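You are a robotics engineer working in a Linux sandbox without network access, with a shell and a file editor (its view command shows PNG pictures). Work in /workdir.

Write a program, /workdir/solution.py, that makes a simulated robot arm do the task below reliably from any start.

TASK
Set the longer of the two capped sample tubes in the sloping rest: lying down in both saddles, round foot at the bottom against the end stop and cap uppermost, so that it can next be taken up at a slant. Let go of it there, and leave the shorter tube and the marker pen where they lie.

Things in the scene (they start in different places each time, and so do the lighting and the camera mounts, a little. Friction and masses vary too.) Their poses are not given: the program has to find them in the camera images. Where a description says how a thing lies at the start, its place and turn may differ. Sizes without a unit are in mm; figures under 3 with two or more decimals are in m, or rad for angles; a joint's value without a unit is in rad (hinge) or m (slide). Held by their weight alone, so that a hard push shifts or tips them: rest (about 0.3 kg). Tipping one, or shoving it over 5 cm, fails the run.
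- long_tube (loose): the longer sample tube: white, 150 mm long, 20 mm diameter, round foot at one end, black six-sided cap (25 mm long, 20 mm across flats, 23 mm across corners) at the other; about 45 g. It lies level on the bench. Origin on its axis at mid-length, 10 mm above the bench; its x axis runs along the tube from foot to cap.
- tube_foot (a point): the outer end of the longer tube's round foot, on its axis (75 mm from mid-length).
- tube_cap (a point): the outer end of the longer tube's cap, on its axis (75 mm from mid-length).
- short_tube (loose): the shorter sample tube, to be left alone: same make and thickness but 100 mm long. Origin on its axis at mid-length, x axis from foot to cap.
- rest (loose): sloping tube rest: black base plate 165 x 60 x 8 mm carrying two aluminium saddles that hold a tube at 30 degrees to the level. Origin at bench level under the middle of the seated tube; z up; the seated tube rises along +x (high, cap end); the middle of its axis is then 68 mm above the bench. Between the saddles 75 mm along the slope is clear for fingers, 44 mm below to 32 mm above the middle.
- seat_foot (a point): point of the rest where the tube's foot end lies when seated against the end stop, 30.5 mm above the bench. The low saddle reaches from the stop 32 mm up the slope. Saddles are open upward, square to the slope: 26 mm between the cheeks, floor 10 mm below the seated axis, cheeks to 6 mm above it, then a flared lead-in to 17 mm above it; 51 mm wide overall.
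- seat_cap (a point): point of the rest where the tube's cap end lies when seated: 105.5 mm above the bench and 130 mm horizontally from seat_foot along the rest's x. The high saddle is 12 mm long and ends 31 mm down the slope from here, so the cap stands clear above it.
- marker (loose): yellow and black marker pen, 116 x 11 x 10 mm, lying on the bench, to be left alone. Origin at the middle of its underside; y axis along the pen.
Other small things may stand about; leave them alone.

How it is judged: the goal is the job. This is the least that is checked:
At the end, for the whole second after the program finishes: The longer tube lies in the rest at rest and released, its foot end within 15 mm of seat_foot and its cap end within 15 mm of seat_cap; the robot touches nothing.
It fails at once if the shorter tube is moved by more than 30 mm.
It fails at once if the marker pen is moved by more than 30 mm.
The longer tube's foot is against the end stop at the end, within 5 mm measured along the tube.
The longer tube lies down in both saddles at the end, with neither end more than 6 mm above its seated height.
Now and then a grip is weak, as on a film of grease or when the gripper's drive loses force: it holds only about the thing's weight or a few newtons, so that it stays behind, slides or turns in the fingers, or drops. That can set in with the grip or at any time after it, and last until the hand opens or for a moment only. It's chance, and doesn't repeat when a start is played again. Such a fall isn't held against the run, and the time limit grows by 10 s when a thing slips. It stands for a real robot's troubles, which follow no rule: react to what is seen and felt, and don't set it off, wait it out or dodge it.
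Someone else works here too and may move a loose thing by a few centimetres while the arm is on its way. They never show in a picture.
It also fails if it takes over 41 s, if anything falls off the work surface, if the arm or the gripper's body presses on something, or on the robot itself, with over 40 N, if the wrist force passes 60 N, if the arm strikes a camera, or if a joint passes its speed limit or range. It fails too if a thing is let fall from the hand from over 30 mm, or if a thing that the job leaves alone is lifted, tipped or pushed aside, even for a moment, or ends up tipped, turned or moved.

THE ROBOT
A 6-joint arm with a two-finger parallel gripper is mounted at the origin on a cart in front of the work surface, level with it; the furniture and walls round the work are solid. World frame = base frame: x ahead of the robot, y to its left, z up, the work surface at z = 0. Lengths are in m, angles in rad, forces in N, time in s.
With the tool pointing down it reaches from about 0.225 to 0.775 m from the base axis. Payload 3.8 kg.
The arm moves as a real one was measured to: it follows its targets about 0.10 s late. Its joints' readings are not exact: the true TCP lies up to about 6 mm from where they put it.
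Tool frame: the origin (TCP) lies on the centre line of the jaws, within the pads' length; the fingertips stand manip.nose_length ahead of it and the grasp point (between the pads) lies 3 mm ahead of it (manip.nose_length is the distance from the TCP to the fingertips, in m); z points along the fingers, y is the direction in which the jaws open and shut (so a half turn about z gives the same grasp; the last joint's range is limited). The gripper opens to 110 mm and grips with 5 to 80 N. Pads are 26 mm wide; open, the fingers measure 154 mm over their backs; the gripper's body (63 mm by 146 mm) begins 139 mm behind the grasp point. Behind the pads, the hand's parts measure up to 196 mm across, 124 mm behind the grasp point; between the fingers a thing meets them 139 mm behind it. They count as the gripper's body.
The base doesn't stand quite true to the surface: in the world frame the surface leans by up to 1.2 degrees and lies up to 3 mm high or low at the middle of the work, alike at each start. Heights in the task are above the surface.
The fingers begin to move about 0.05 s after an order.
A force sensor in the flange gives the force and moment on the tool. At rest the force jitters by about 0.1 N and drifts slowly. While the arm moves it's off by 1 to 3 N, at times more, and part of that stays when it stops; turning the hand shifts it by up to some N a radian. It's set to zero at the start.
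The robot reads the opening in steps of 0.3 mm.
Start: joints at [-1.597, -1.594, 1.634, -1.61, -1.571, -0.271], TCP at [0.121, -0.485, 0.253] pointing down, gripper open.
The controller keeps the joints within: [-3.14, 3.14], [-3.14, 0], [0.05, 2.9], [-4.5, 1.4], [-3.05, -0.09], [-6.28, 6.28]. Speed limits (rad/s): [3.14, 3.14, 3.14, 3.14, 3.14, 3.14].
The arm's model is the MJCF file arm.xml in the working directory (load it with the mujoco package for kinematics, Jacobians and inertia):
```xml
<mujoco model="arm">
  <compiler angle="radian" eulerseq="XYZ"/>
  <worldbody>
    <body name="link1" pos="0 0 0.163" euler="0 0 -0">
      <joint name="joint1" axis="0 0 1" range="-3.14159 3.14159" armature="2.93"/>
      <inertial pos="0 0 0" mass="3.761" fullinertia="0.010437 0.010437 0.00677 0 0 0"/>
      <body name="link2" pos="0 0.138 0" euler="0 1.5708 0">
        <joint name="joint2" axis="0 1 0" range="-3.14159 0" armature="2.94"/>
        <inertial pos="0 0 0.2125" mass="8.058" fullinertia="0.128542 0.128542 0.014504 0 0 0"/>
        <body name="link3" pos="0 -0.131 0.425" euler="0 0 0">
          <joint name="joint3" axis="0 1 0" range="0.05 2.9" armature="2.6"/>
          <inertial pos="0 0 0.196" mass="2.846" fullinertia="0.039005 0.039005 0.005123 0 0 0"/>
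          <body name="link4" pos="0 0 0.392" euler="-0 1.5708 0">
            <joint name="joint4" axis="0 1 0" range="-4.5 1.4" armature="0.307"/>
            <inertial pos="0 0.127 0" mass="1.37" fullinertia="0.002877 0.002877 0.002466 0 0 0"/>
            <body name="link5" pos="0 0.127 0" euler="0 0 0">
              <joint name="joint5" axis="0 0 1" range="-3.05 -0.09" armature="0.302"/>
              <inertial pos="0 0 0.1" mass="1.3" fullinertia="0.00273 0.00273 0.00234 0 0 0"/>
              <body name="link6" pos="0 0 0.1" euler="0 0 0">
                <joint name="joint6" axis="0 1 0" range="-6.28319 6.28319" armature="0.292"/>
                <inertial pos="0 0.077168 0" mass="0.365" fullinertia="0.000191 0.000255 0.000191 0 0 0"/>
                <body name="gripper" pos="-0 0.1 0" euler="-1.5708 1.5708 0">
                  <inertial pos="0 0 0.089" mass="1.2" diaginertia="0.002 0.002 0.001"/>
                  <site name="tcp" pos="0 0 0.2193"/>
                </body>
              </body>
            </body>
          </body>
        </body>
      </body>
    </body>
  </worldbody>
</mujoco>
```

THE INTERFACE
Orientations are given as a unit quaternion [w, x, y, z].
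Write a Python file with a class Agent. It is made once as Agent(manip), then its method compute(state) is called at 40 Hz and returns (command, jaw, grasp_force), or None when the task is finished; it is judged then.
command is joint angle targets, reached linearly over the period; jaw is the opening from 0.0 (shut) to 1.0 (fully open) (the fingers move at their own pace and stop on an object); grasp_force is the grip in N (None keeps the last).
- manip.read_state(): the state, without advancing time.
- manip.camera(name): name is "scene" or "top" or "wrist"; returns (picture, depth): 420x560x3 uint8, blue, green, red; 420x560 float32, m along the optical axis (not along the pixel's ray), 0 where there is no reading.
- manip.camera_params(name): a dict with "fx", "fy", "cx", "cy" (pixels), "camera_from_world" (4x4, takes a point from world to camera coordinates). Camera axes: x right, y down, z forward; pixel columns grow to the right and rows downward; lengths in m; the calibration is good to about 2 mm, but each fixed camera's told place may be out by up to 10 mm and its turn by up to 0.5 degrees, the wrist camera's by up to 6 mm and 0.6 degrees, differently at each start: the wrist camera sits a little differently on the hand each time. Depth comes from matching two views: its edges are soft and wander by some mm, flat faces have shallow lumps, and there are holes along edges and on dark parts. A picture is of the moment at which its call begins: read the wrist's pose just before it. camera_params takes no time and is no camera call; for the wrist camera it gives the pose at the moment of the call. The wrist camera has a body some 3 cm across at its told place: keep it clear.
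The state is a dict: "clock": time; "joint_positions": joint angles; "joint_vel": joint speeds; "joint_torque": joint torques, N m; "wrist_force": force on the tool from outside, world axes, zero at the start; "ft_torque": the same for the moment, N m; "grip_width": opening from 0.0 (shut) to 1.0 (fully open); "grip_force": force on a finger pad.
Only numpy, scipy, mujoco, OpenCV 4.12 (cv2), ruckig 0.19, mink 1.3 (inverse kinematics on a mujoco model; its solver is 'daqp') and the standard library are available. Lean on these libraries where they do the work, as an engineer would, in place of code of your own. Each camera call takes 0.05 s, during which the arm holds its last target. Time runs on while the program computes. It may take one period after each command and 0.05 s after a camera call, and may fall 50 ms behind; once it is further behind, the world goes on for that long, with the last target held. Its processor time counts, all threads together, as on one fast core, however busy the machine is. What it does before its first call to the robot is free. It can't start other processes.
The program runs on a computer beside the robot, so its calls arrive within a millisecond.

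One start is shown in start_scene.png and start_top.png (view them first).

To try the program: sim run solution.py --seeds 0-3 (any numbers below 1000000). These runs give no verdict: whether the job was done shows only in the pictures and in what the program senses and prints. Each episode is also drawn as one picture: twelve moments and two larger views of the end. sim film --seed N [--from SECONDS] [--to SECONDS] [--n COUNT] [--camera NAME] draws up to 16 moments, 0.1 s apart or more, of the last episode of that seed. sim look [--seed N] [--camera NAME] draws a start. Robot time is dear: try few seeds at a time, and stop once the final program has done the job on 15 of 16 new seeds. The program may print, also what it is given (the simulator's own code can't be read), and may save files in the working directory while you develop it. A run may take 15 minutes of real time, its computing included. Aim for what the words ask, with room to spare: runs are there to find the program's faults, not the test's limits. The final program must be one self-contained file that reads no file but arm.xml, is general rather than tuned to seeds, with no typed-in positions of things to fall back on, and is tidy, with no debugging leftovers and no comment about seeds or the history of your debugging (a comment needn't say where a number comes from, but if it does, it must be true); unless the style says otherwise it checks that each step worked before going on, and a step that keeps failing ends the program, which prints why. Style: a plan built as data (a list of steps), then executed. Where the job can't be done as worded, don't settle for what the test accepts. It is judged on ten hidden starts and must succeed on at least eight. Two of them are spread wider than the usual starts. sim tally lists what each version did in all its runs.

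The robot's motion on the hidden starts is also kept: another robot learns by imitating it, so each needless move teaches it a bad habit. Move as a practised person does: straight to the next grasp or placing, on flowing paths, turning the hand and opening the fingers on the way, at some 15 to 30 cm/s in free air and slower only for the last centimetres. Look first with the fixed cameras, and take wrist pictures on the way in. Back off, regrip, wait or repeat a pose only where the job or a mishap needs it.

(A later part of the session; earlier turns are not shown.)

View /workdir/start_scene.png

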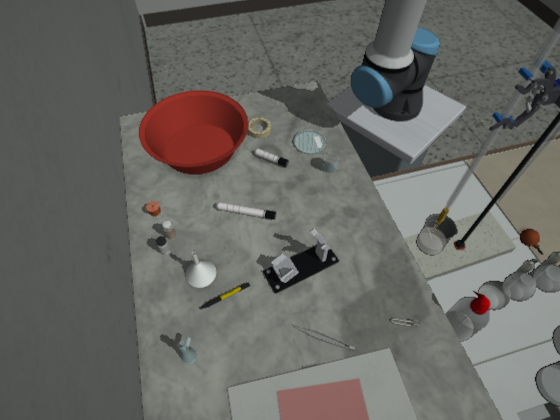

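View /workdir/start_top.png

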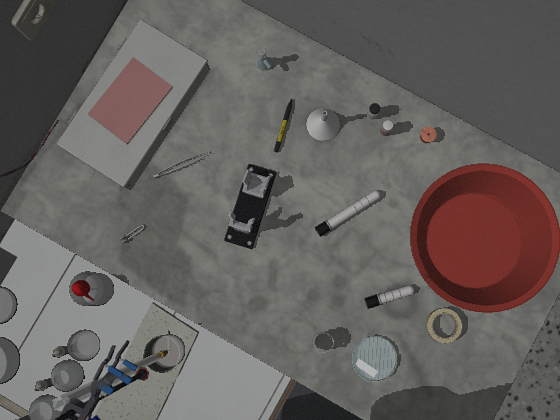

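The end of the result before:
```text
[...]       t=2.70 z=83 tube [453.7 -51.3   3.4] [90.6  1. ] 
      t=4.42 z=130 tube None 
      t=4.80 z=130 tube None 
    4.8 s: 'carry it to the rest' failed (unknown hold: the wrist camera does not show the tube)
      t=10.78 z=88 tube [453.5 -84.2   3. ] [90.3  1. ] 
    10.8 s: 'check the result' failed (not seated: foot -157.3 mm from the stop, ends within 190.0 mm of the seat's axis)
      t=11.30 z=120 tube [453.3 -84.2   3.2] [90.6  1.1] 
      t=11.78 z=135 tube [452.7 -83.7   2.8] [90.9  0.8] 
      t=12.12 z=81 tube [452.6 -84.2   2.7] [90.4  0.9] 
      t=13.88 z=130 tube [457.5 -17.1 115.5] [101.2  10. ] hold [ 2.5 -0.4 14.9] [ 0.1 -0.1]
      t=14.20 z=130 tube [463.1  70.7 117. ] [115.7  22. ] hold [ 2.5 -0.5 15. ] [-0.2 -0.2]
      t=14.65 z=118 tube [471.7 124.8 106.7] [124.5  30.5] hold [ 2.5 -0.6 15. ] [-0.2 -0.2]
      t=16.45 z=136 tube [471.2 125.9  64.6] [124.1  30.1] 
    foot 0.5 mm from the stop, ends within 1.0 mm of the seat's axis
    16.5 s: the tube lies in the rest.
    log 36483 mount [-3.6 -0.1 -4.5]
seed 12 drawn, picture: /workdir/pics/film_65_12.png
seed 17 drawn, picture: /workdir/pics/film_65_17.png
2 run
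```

```bash
cd /workdir; awk 'length>120' solution.py; sim run solution.py --seeds 300-315 > dev/final.txt; grep -v -e drawn -e printed dev/final.txt | sed 's/(forces.*limit)//'; python - <<'E'
import re,cv2,numpy as np
f=re.findall(r'picture: (\S+)',open('dev/final.txt').read()); o=[]
for p in f:
    F=cv2.imread(p); im=F[675:]; t=np.hstack([im[:,190:390],np.vstack([F[:225,:300],F[450:675,900:]])]); cv2.putText(t,p[-7:-4],(5,25),0,.8,(0,255,0),2); o.append(t)
cv2.imwrite('dev/o.png',np.vstack([np.hstack(o[i:i+4]) for i in range(0,16,4)]))
E
```

View /workdir/dev/o.png

```text
seed 300: ran (9.77 s)
  peaks : {'wrist_N': 7.06, 'joint_speed': 0.53}; upsets: ['long_tube was moved 15 mm at 2.7 s']
    foot 0.1 mm from the stop, ends within 0.8 mm of the seat's axis
    8.5 s: the tube lies in the rest.
seed 301: ran (10.25 s)
  peaks : {'wrist_N': 7.57, 'joint_speed': 0.24}; upsets: ['long_tube was moved 23 mm at 2.3 s']
    foot -0.3 mm from the stop, ends within 1.3 mm of the seat's axis
    8.9 s: the tube lies in the rest.
seed 302: ran (8.87 s)
  peaks : {'wrist_N': 7.6, 'joint_speed': 0.35}; upsets: ['long_tube was moved 35 mm at 2.3 s']
    foot 0.2 mm from the stop, ends within 0.5 mm of the seat's axis
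    7.6 s: the tube lies in the rest.
seed 303: ran (9.45 s)
  peaks : {'wrist_N': 7.38, 'joint_speed': 0.49}
    foot -0.3 mm from the stop, ends within 0.6 mm of the seat's axis
    8.2 s: the tube lies in the rest.
seed 304: ran (8.6 s)
  peaks : {'wrist_N': 6.48, 'joint_speed': 0.32}
    foot 0.0 mm from the stop, ends within 0.8 mm of the seat's axis
    7.3 s: the tube lies in the rest.
seed 305: ran (9.8 s)
  peaks : {'wrist_N': 7.19, 'joint_speed': 0.19}; upsets: ['long_tube was moved 32 mm at 2.3 s']
    foot -0.8 mm from the stop, ends within 0.9 mm of the seat's axis
    8.5 s: the tube lies in the rest.
seed 306: ran (8.95 s)
  peaks : {'wrist_N': 7.64, 'joint_speed': 0.24}; upsets: ['long_tube was moved 31 mm at 2.1 s']
    foot -0.1 mm from the stop, ends within 1.3 mm of the seat's axis
    7.7 s: the tube lies in the rest.
seed 307: ran (8.62 s)
  peaks : {'wrist_N': 6.49, 'joint_speed': 0.34}
    foot 0.1 mm from the stop, ends within 0.6 mm of the seat's axis
    7.3 s: the tube lies in the rest.
seed 308: ran (9.62 s)
  peaks : {'wrist_N': 8.56, 'joint_speed': 0.26}; upsets: ['long_tube was moved 21 mm at 2.4 s']
    foot -0.0 mm from the stop, ends within 1.1 mm of the seat's axis
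    8.3 s: the tube lies in the rest.
seed 309: ran (11.77 s)
  peaks : {'wrist_N': 6.08, 'joint_speed': 0.45}
    3.9 s: 'carry it to the rest' failed (empty hand: the tube slipped out)
    4.8 s: 'check the result' failed (not seated: foot 38.3 mm from the stop, ends within 312.1 mm of the seat's axis)
    foot 0.4 mm from the stop, ends within 0.5 mm of the seat's axis
    10.5 s: the tube lies in the rest.
seed 310: ran (9.35 s)
  peaks : {'wrist_N': 11.1, 'joint_speed': 0.33}
    foot -0.1 mm from the stop, ends within 0.6 mm of the seat's axis
    8.1 s: the tube lies in the rest.
seed 311: ran (11.55 s)
  peaks : {'wrist_N': 5.62, 'joint_speed': 0.27}
    4.0 s: 'carry it to the rest' failed (empty hand: the tube slipped out)
    4.9 s: 'check the result' failed (not seated: foot -147.7 mm from the stop, ends within 284.0 mm of the seat's axis)
    foot 0.4 mm from the stop, ends within 0.7 mm of the seat's axis
    10.2 s: the tube lies in the rest.
seed 312: ran (9.02 s)
  peaks : {'wrist_N': 4.5, 'joint_speed': 0.45}; upsets: ['long_tube was moved 31 mm at 2.1 s']
    foot 0.3 mm from the stop, ends within 0.9 mm of the seat's axis
    7.7 s: the tube lies in the rest.
seed 313: ran (9.07 s)
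  peaks : {'wrist_N': 6.72, 'joint_speed': 0.41}; upsets: ['long_tube was moved 16 mm at 2.1 s']
    foot -0.9 mm from the stop, ends within 1.0 mm of the seat's axis
    7.8 s: the tube lies in the rest.
seed 314: ran (9.02 s)
  peaks : {'wrist_N': 7.68, 'joint_speed': 0.48}; upsets: ['long_tube was moved 18 mm at 2.3 s']
    foot 0.2 mm from the stop, ends within 0.6 mm of the seat's axis
    7.7 s: the tube lies in the rest.
seed 315: ran (9.3 s)
  peaks : {'wrist_N': 8.28, 'joint_speed': 0.35}
    foot 0.5 mm from the stop, ends within 1.2 mm of the seat's axis
    8.0 s: the tube lies in the rest.
16 run
```

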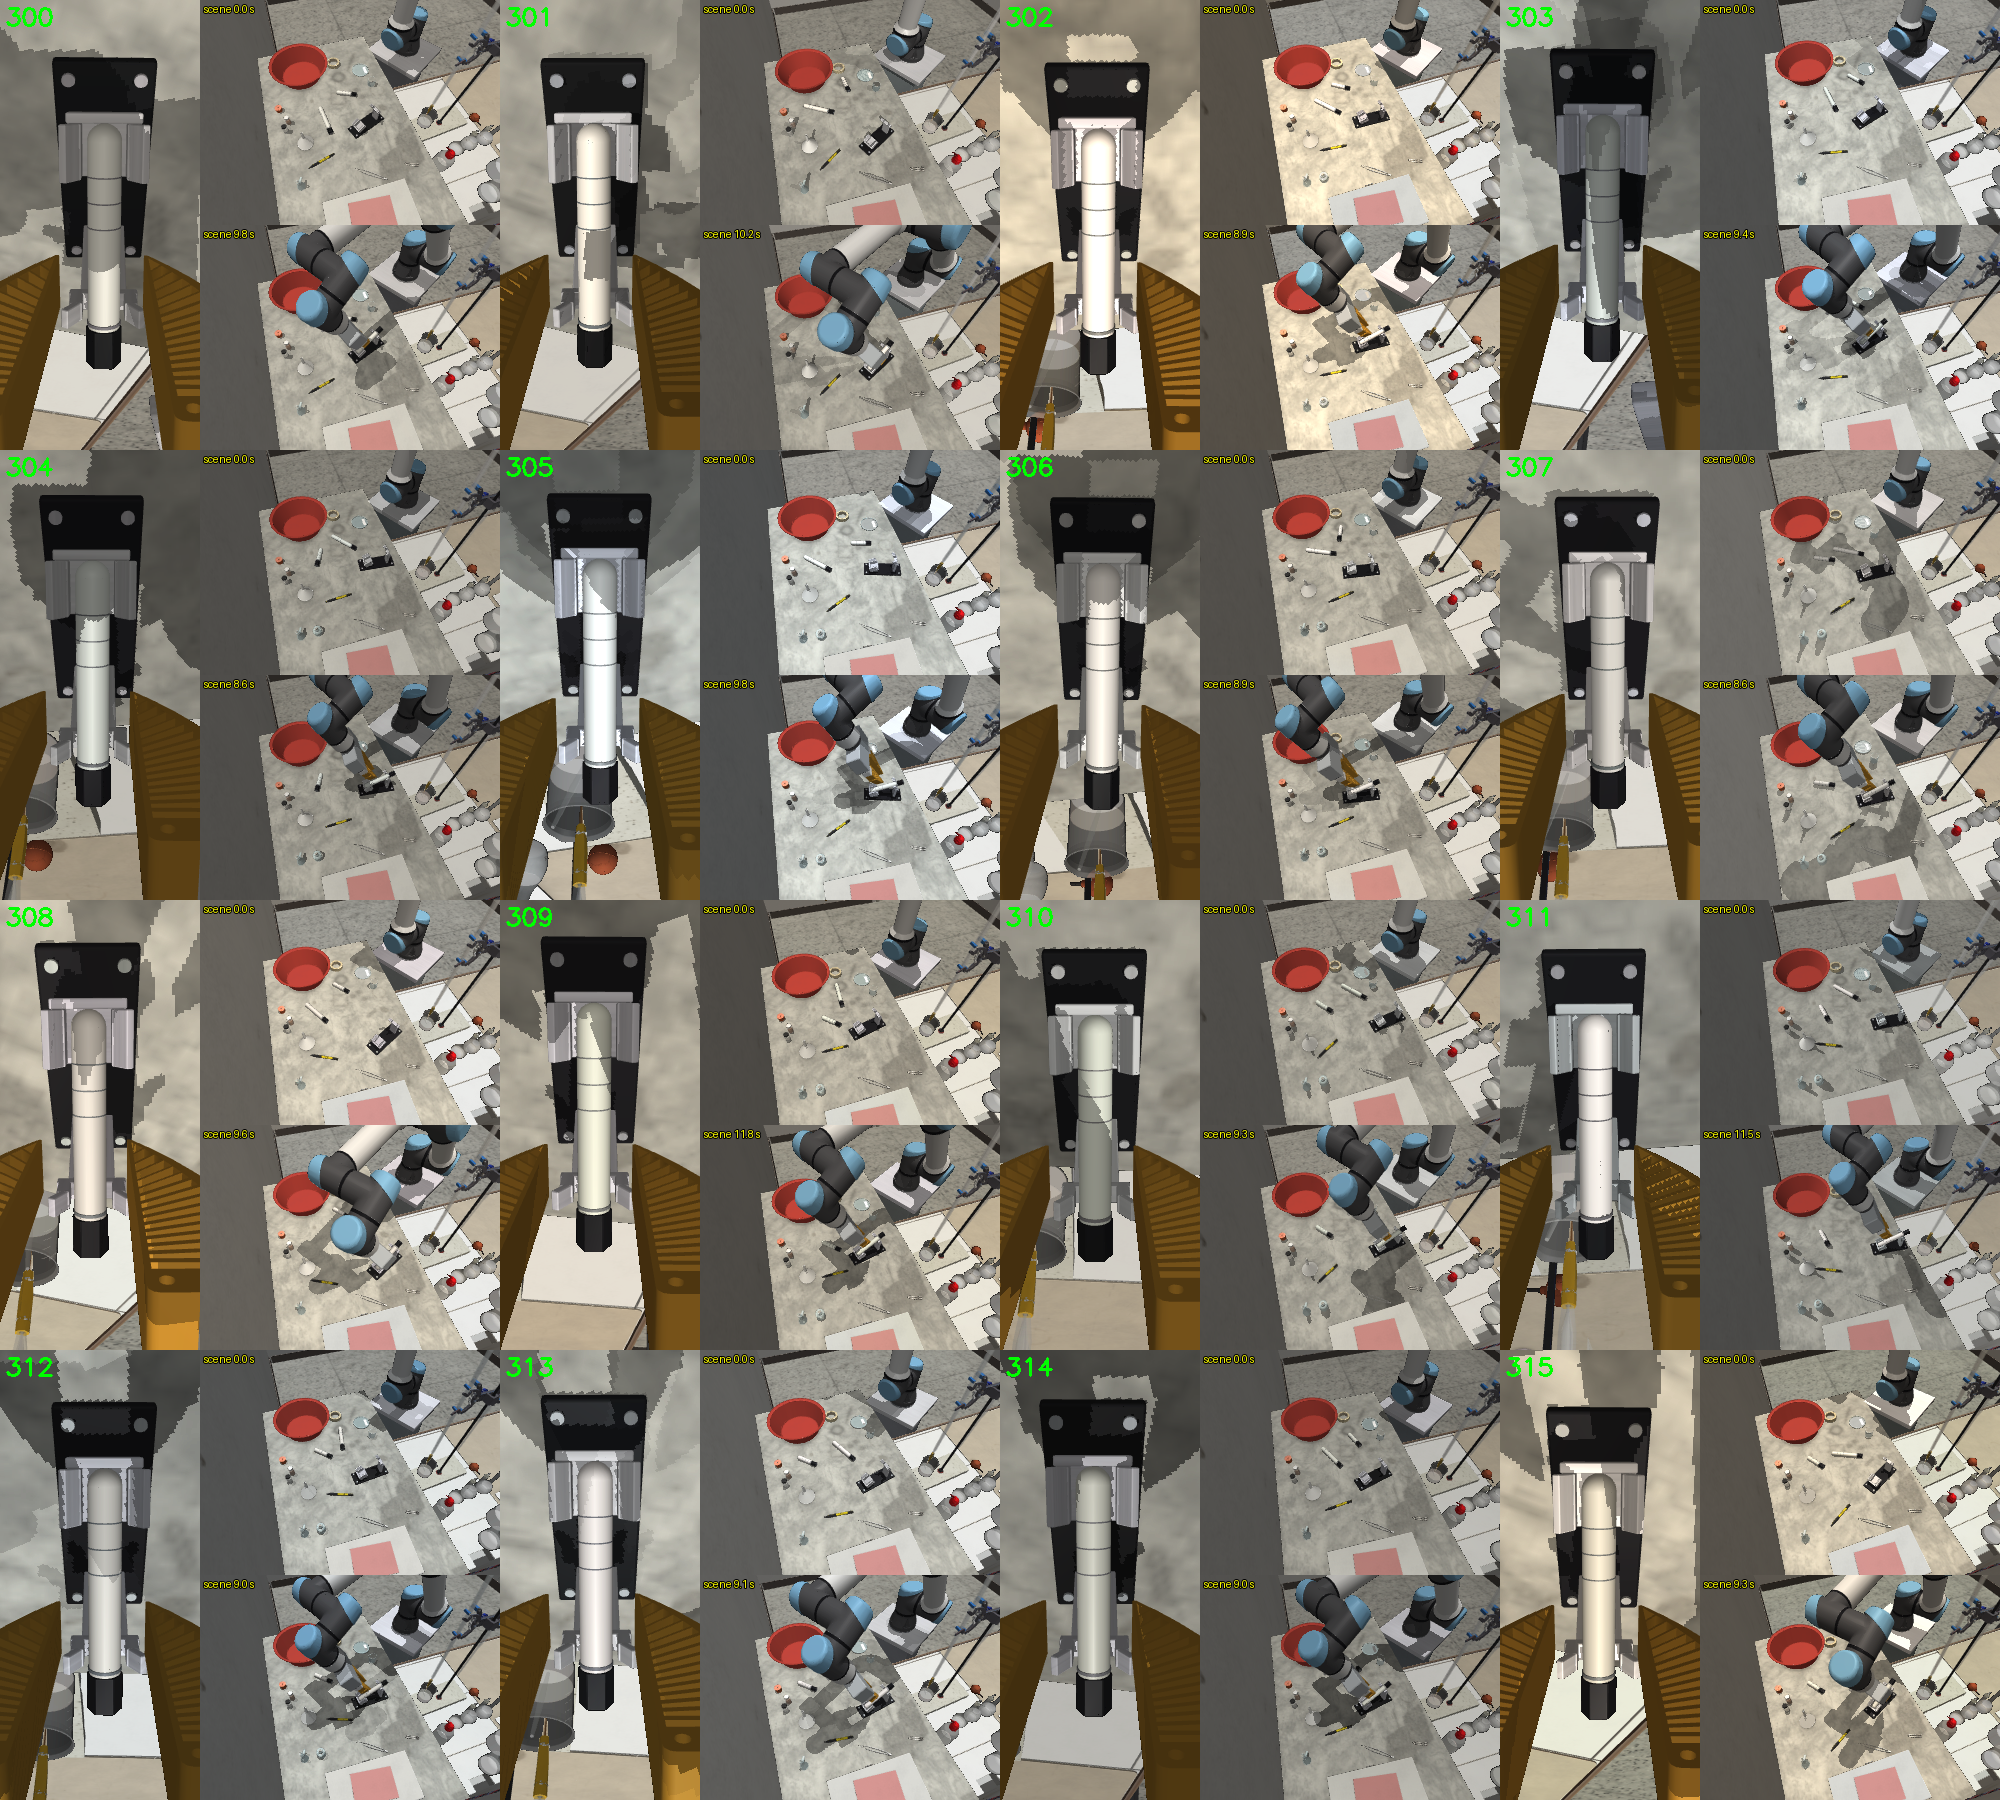

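```bash
cd /workdir; rm -rf dbg.py __pycache__ dev/old dev/*.pkl; sim tally | cut -c1-220 | tail -25; grep -n -i -e seed -e debug -e "open(" solution.py; wc -l solution.py
```

```text
versions 1-2: 9 runs
version 3, dbg.py: 1 runs, on seeds 2; peak wrist force 8 N, highest fall 0 mm, largest shift of a thing to be left alone 0 mm
version 4, dbg.py: 6 runs, on seeds 0-5; peak wrist force 8 N, highest fall 0 mm, largest shift of a thing to be left alone 0 mm
version 5, dbg.py: 3 runs, on seeds 1,5-6; peak wrist force 9 N, highest fall 0 mm, largest shift of a thing to be left alone 0 mm
version 6, dbg.py: 8 runs, on seeds 10-17; peak wrist force 9 N, highest fall 0 mm, largest shift of a thing to be left alone 0 mm
version 7, dbg.py: 6 runs, on seeds 10-14,17; peak wrist force 26 N, highest fall 65 mm, largest shift of a thing to be left alone 0 mm
version 8, solution.py: 8 runs, on seeds 100-107; peak wrist force 10 N, highest fall 0 mm, largest shift of a thing to be left alone 0 mm
version 9, solution.py: 16 runs, on seeds 200-215; peak wrist force 61 N, highest fall 0 mm, largest shift of a thing to be left alone 0 mm
version 10, dbg.py: 1 runs, on seeds 205; peak wrist force 61 N, highest fall 0 mm, largest shift of a thing to be left alone 0 mm
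version 11, dbg.py: 1 runs, on seeds 205; peak wrist force 8 N, highest fall 0 mm, largest shift of a thing to be left alone 0 mm
version 12, dbg.py: 4 runs, on seeds 10-12,17; peak wrist force 49 N, highest fall 60 mm, largest shift of a thing to be left alone 12 mm
version 13, dbg.py: 2 runs, on seeds 12,17; peak wrist force 9 N, highest fall 40 mm, largest shift of a thing to be left alone 0 mm
version 14, solution.py as it stands: 16 runs, on seeds 300-315; peak wrist force 11 N, highest fall 0 mm, largest shift of a thing to be left alone 0 mm
997 solution.py
```

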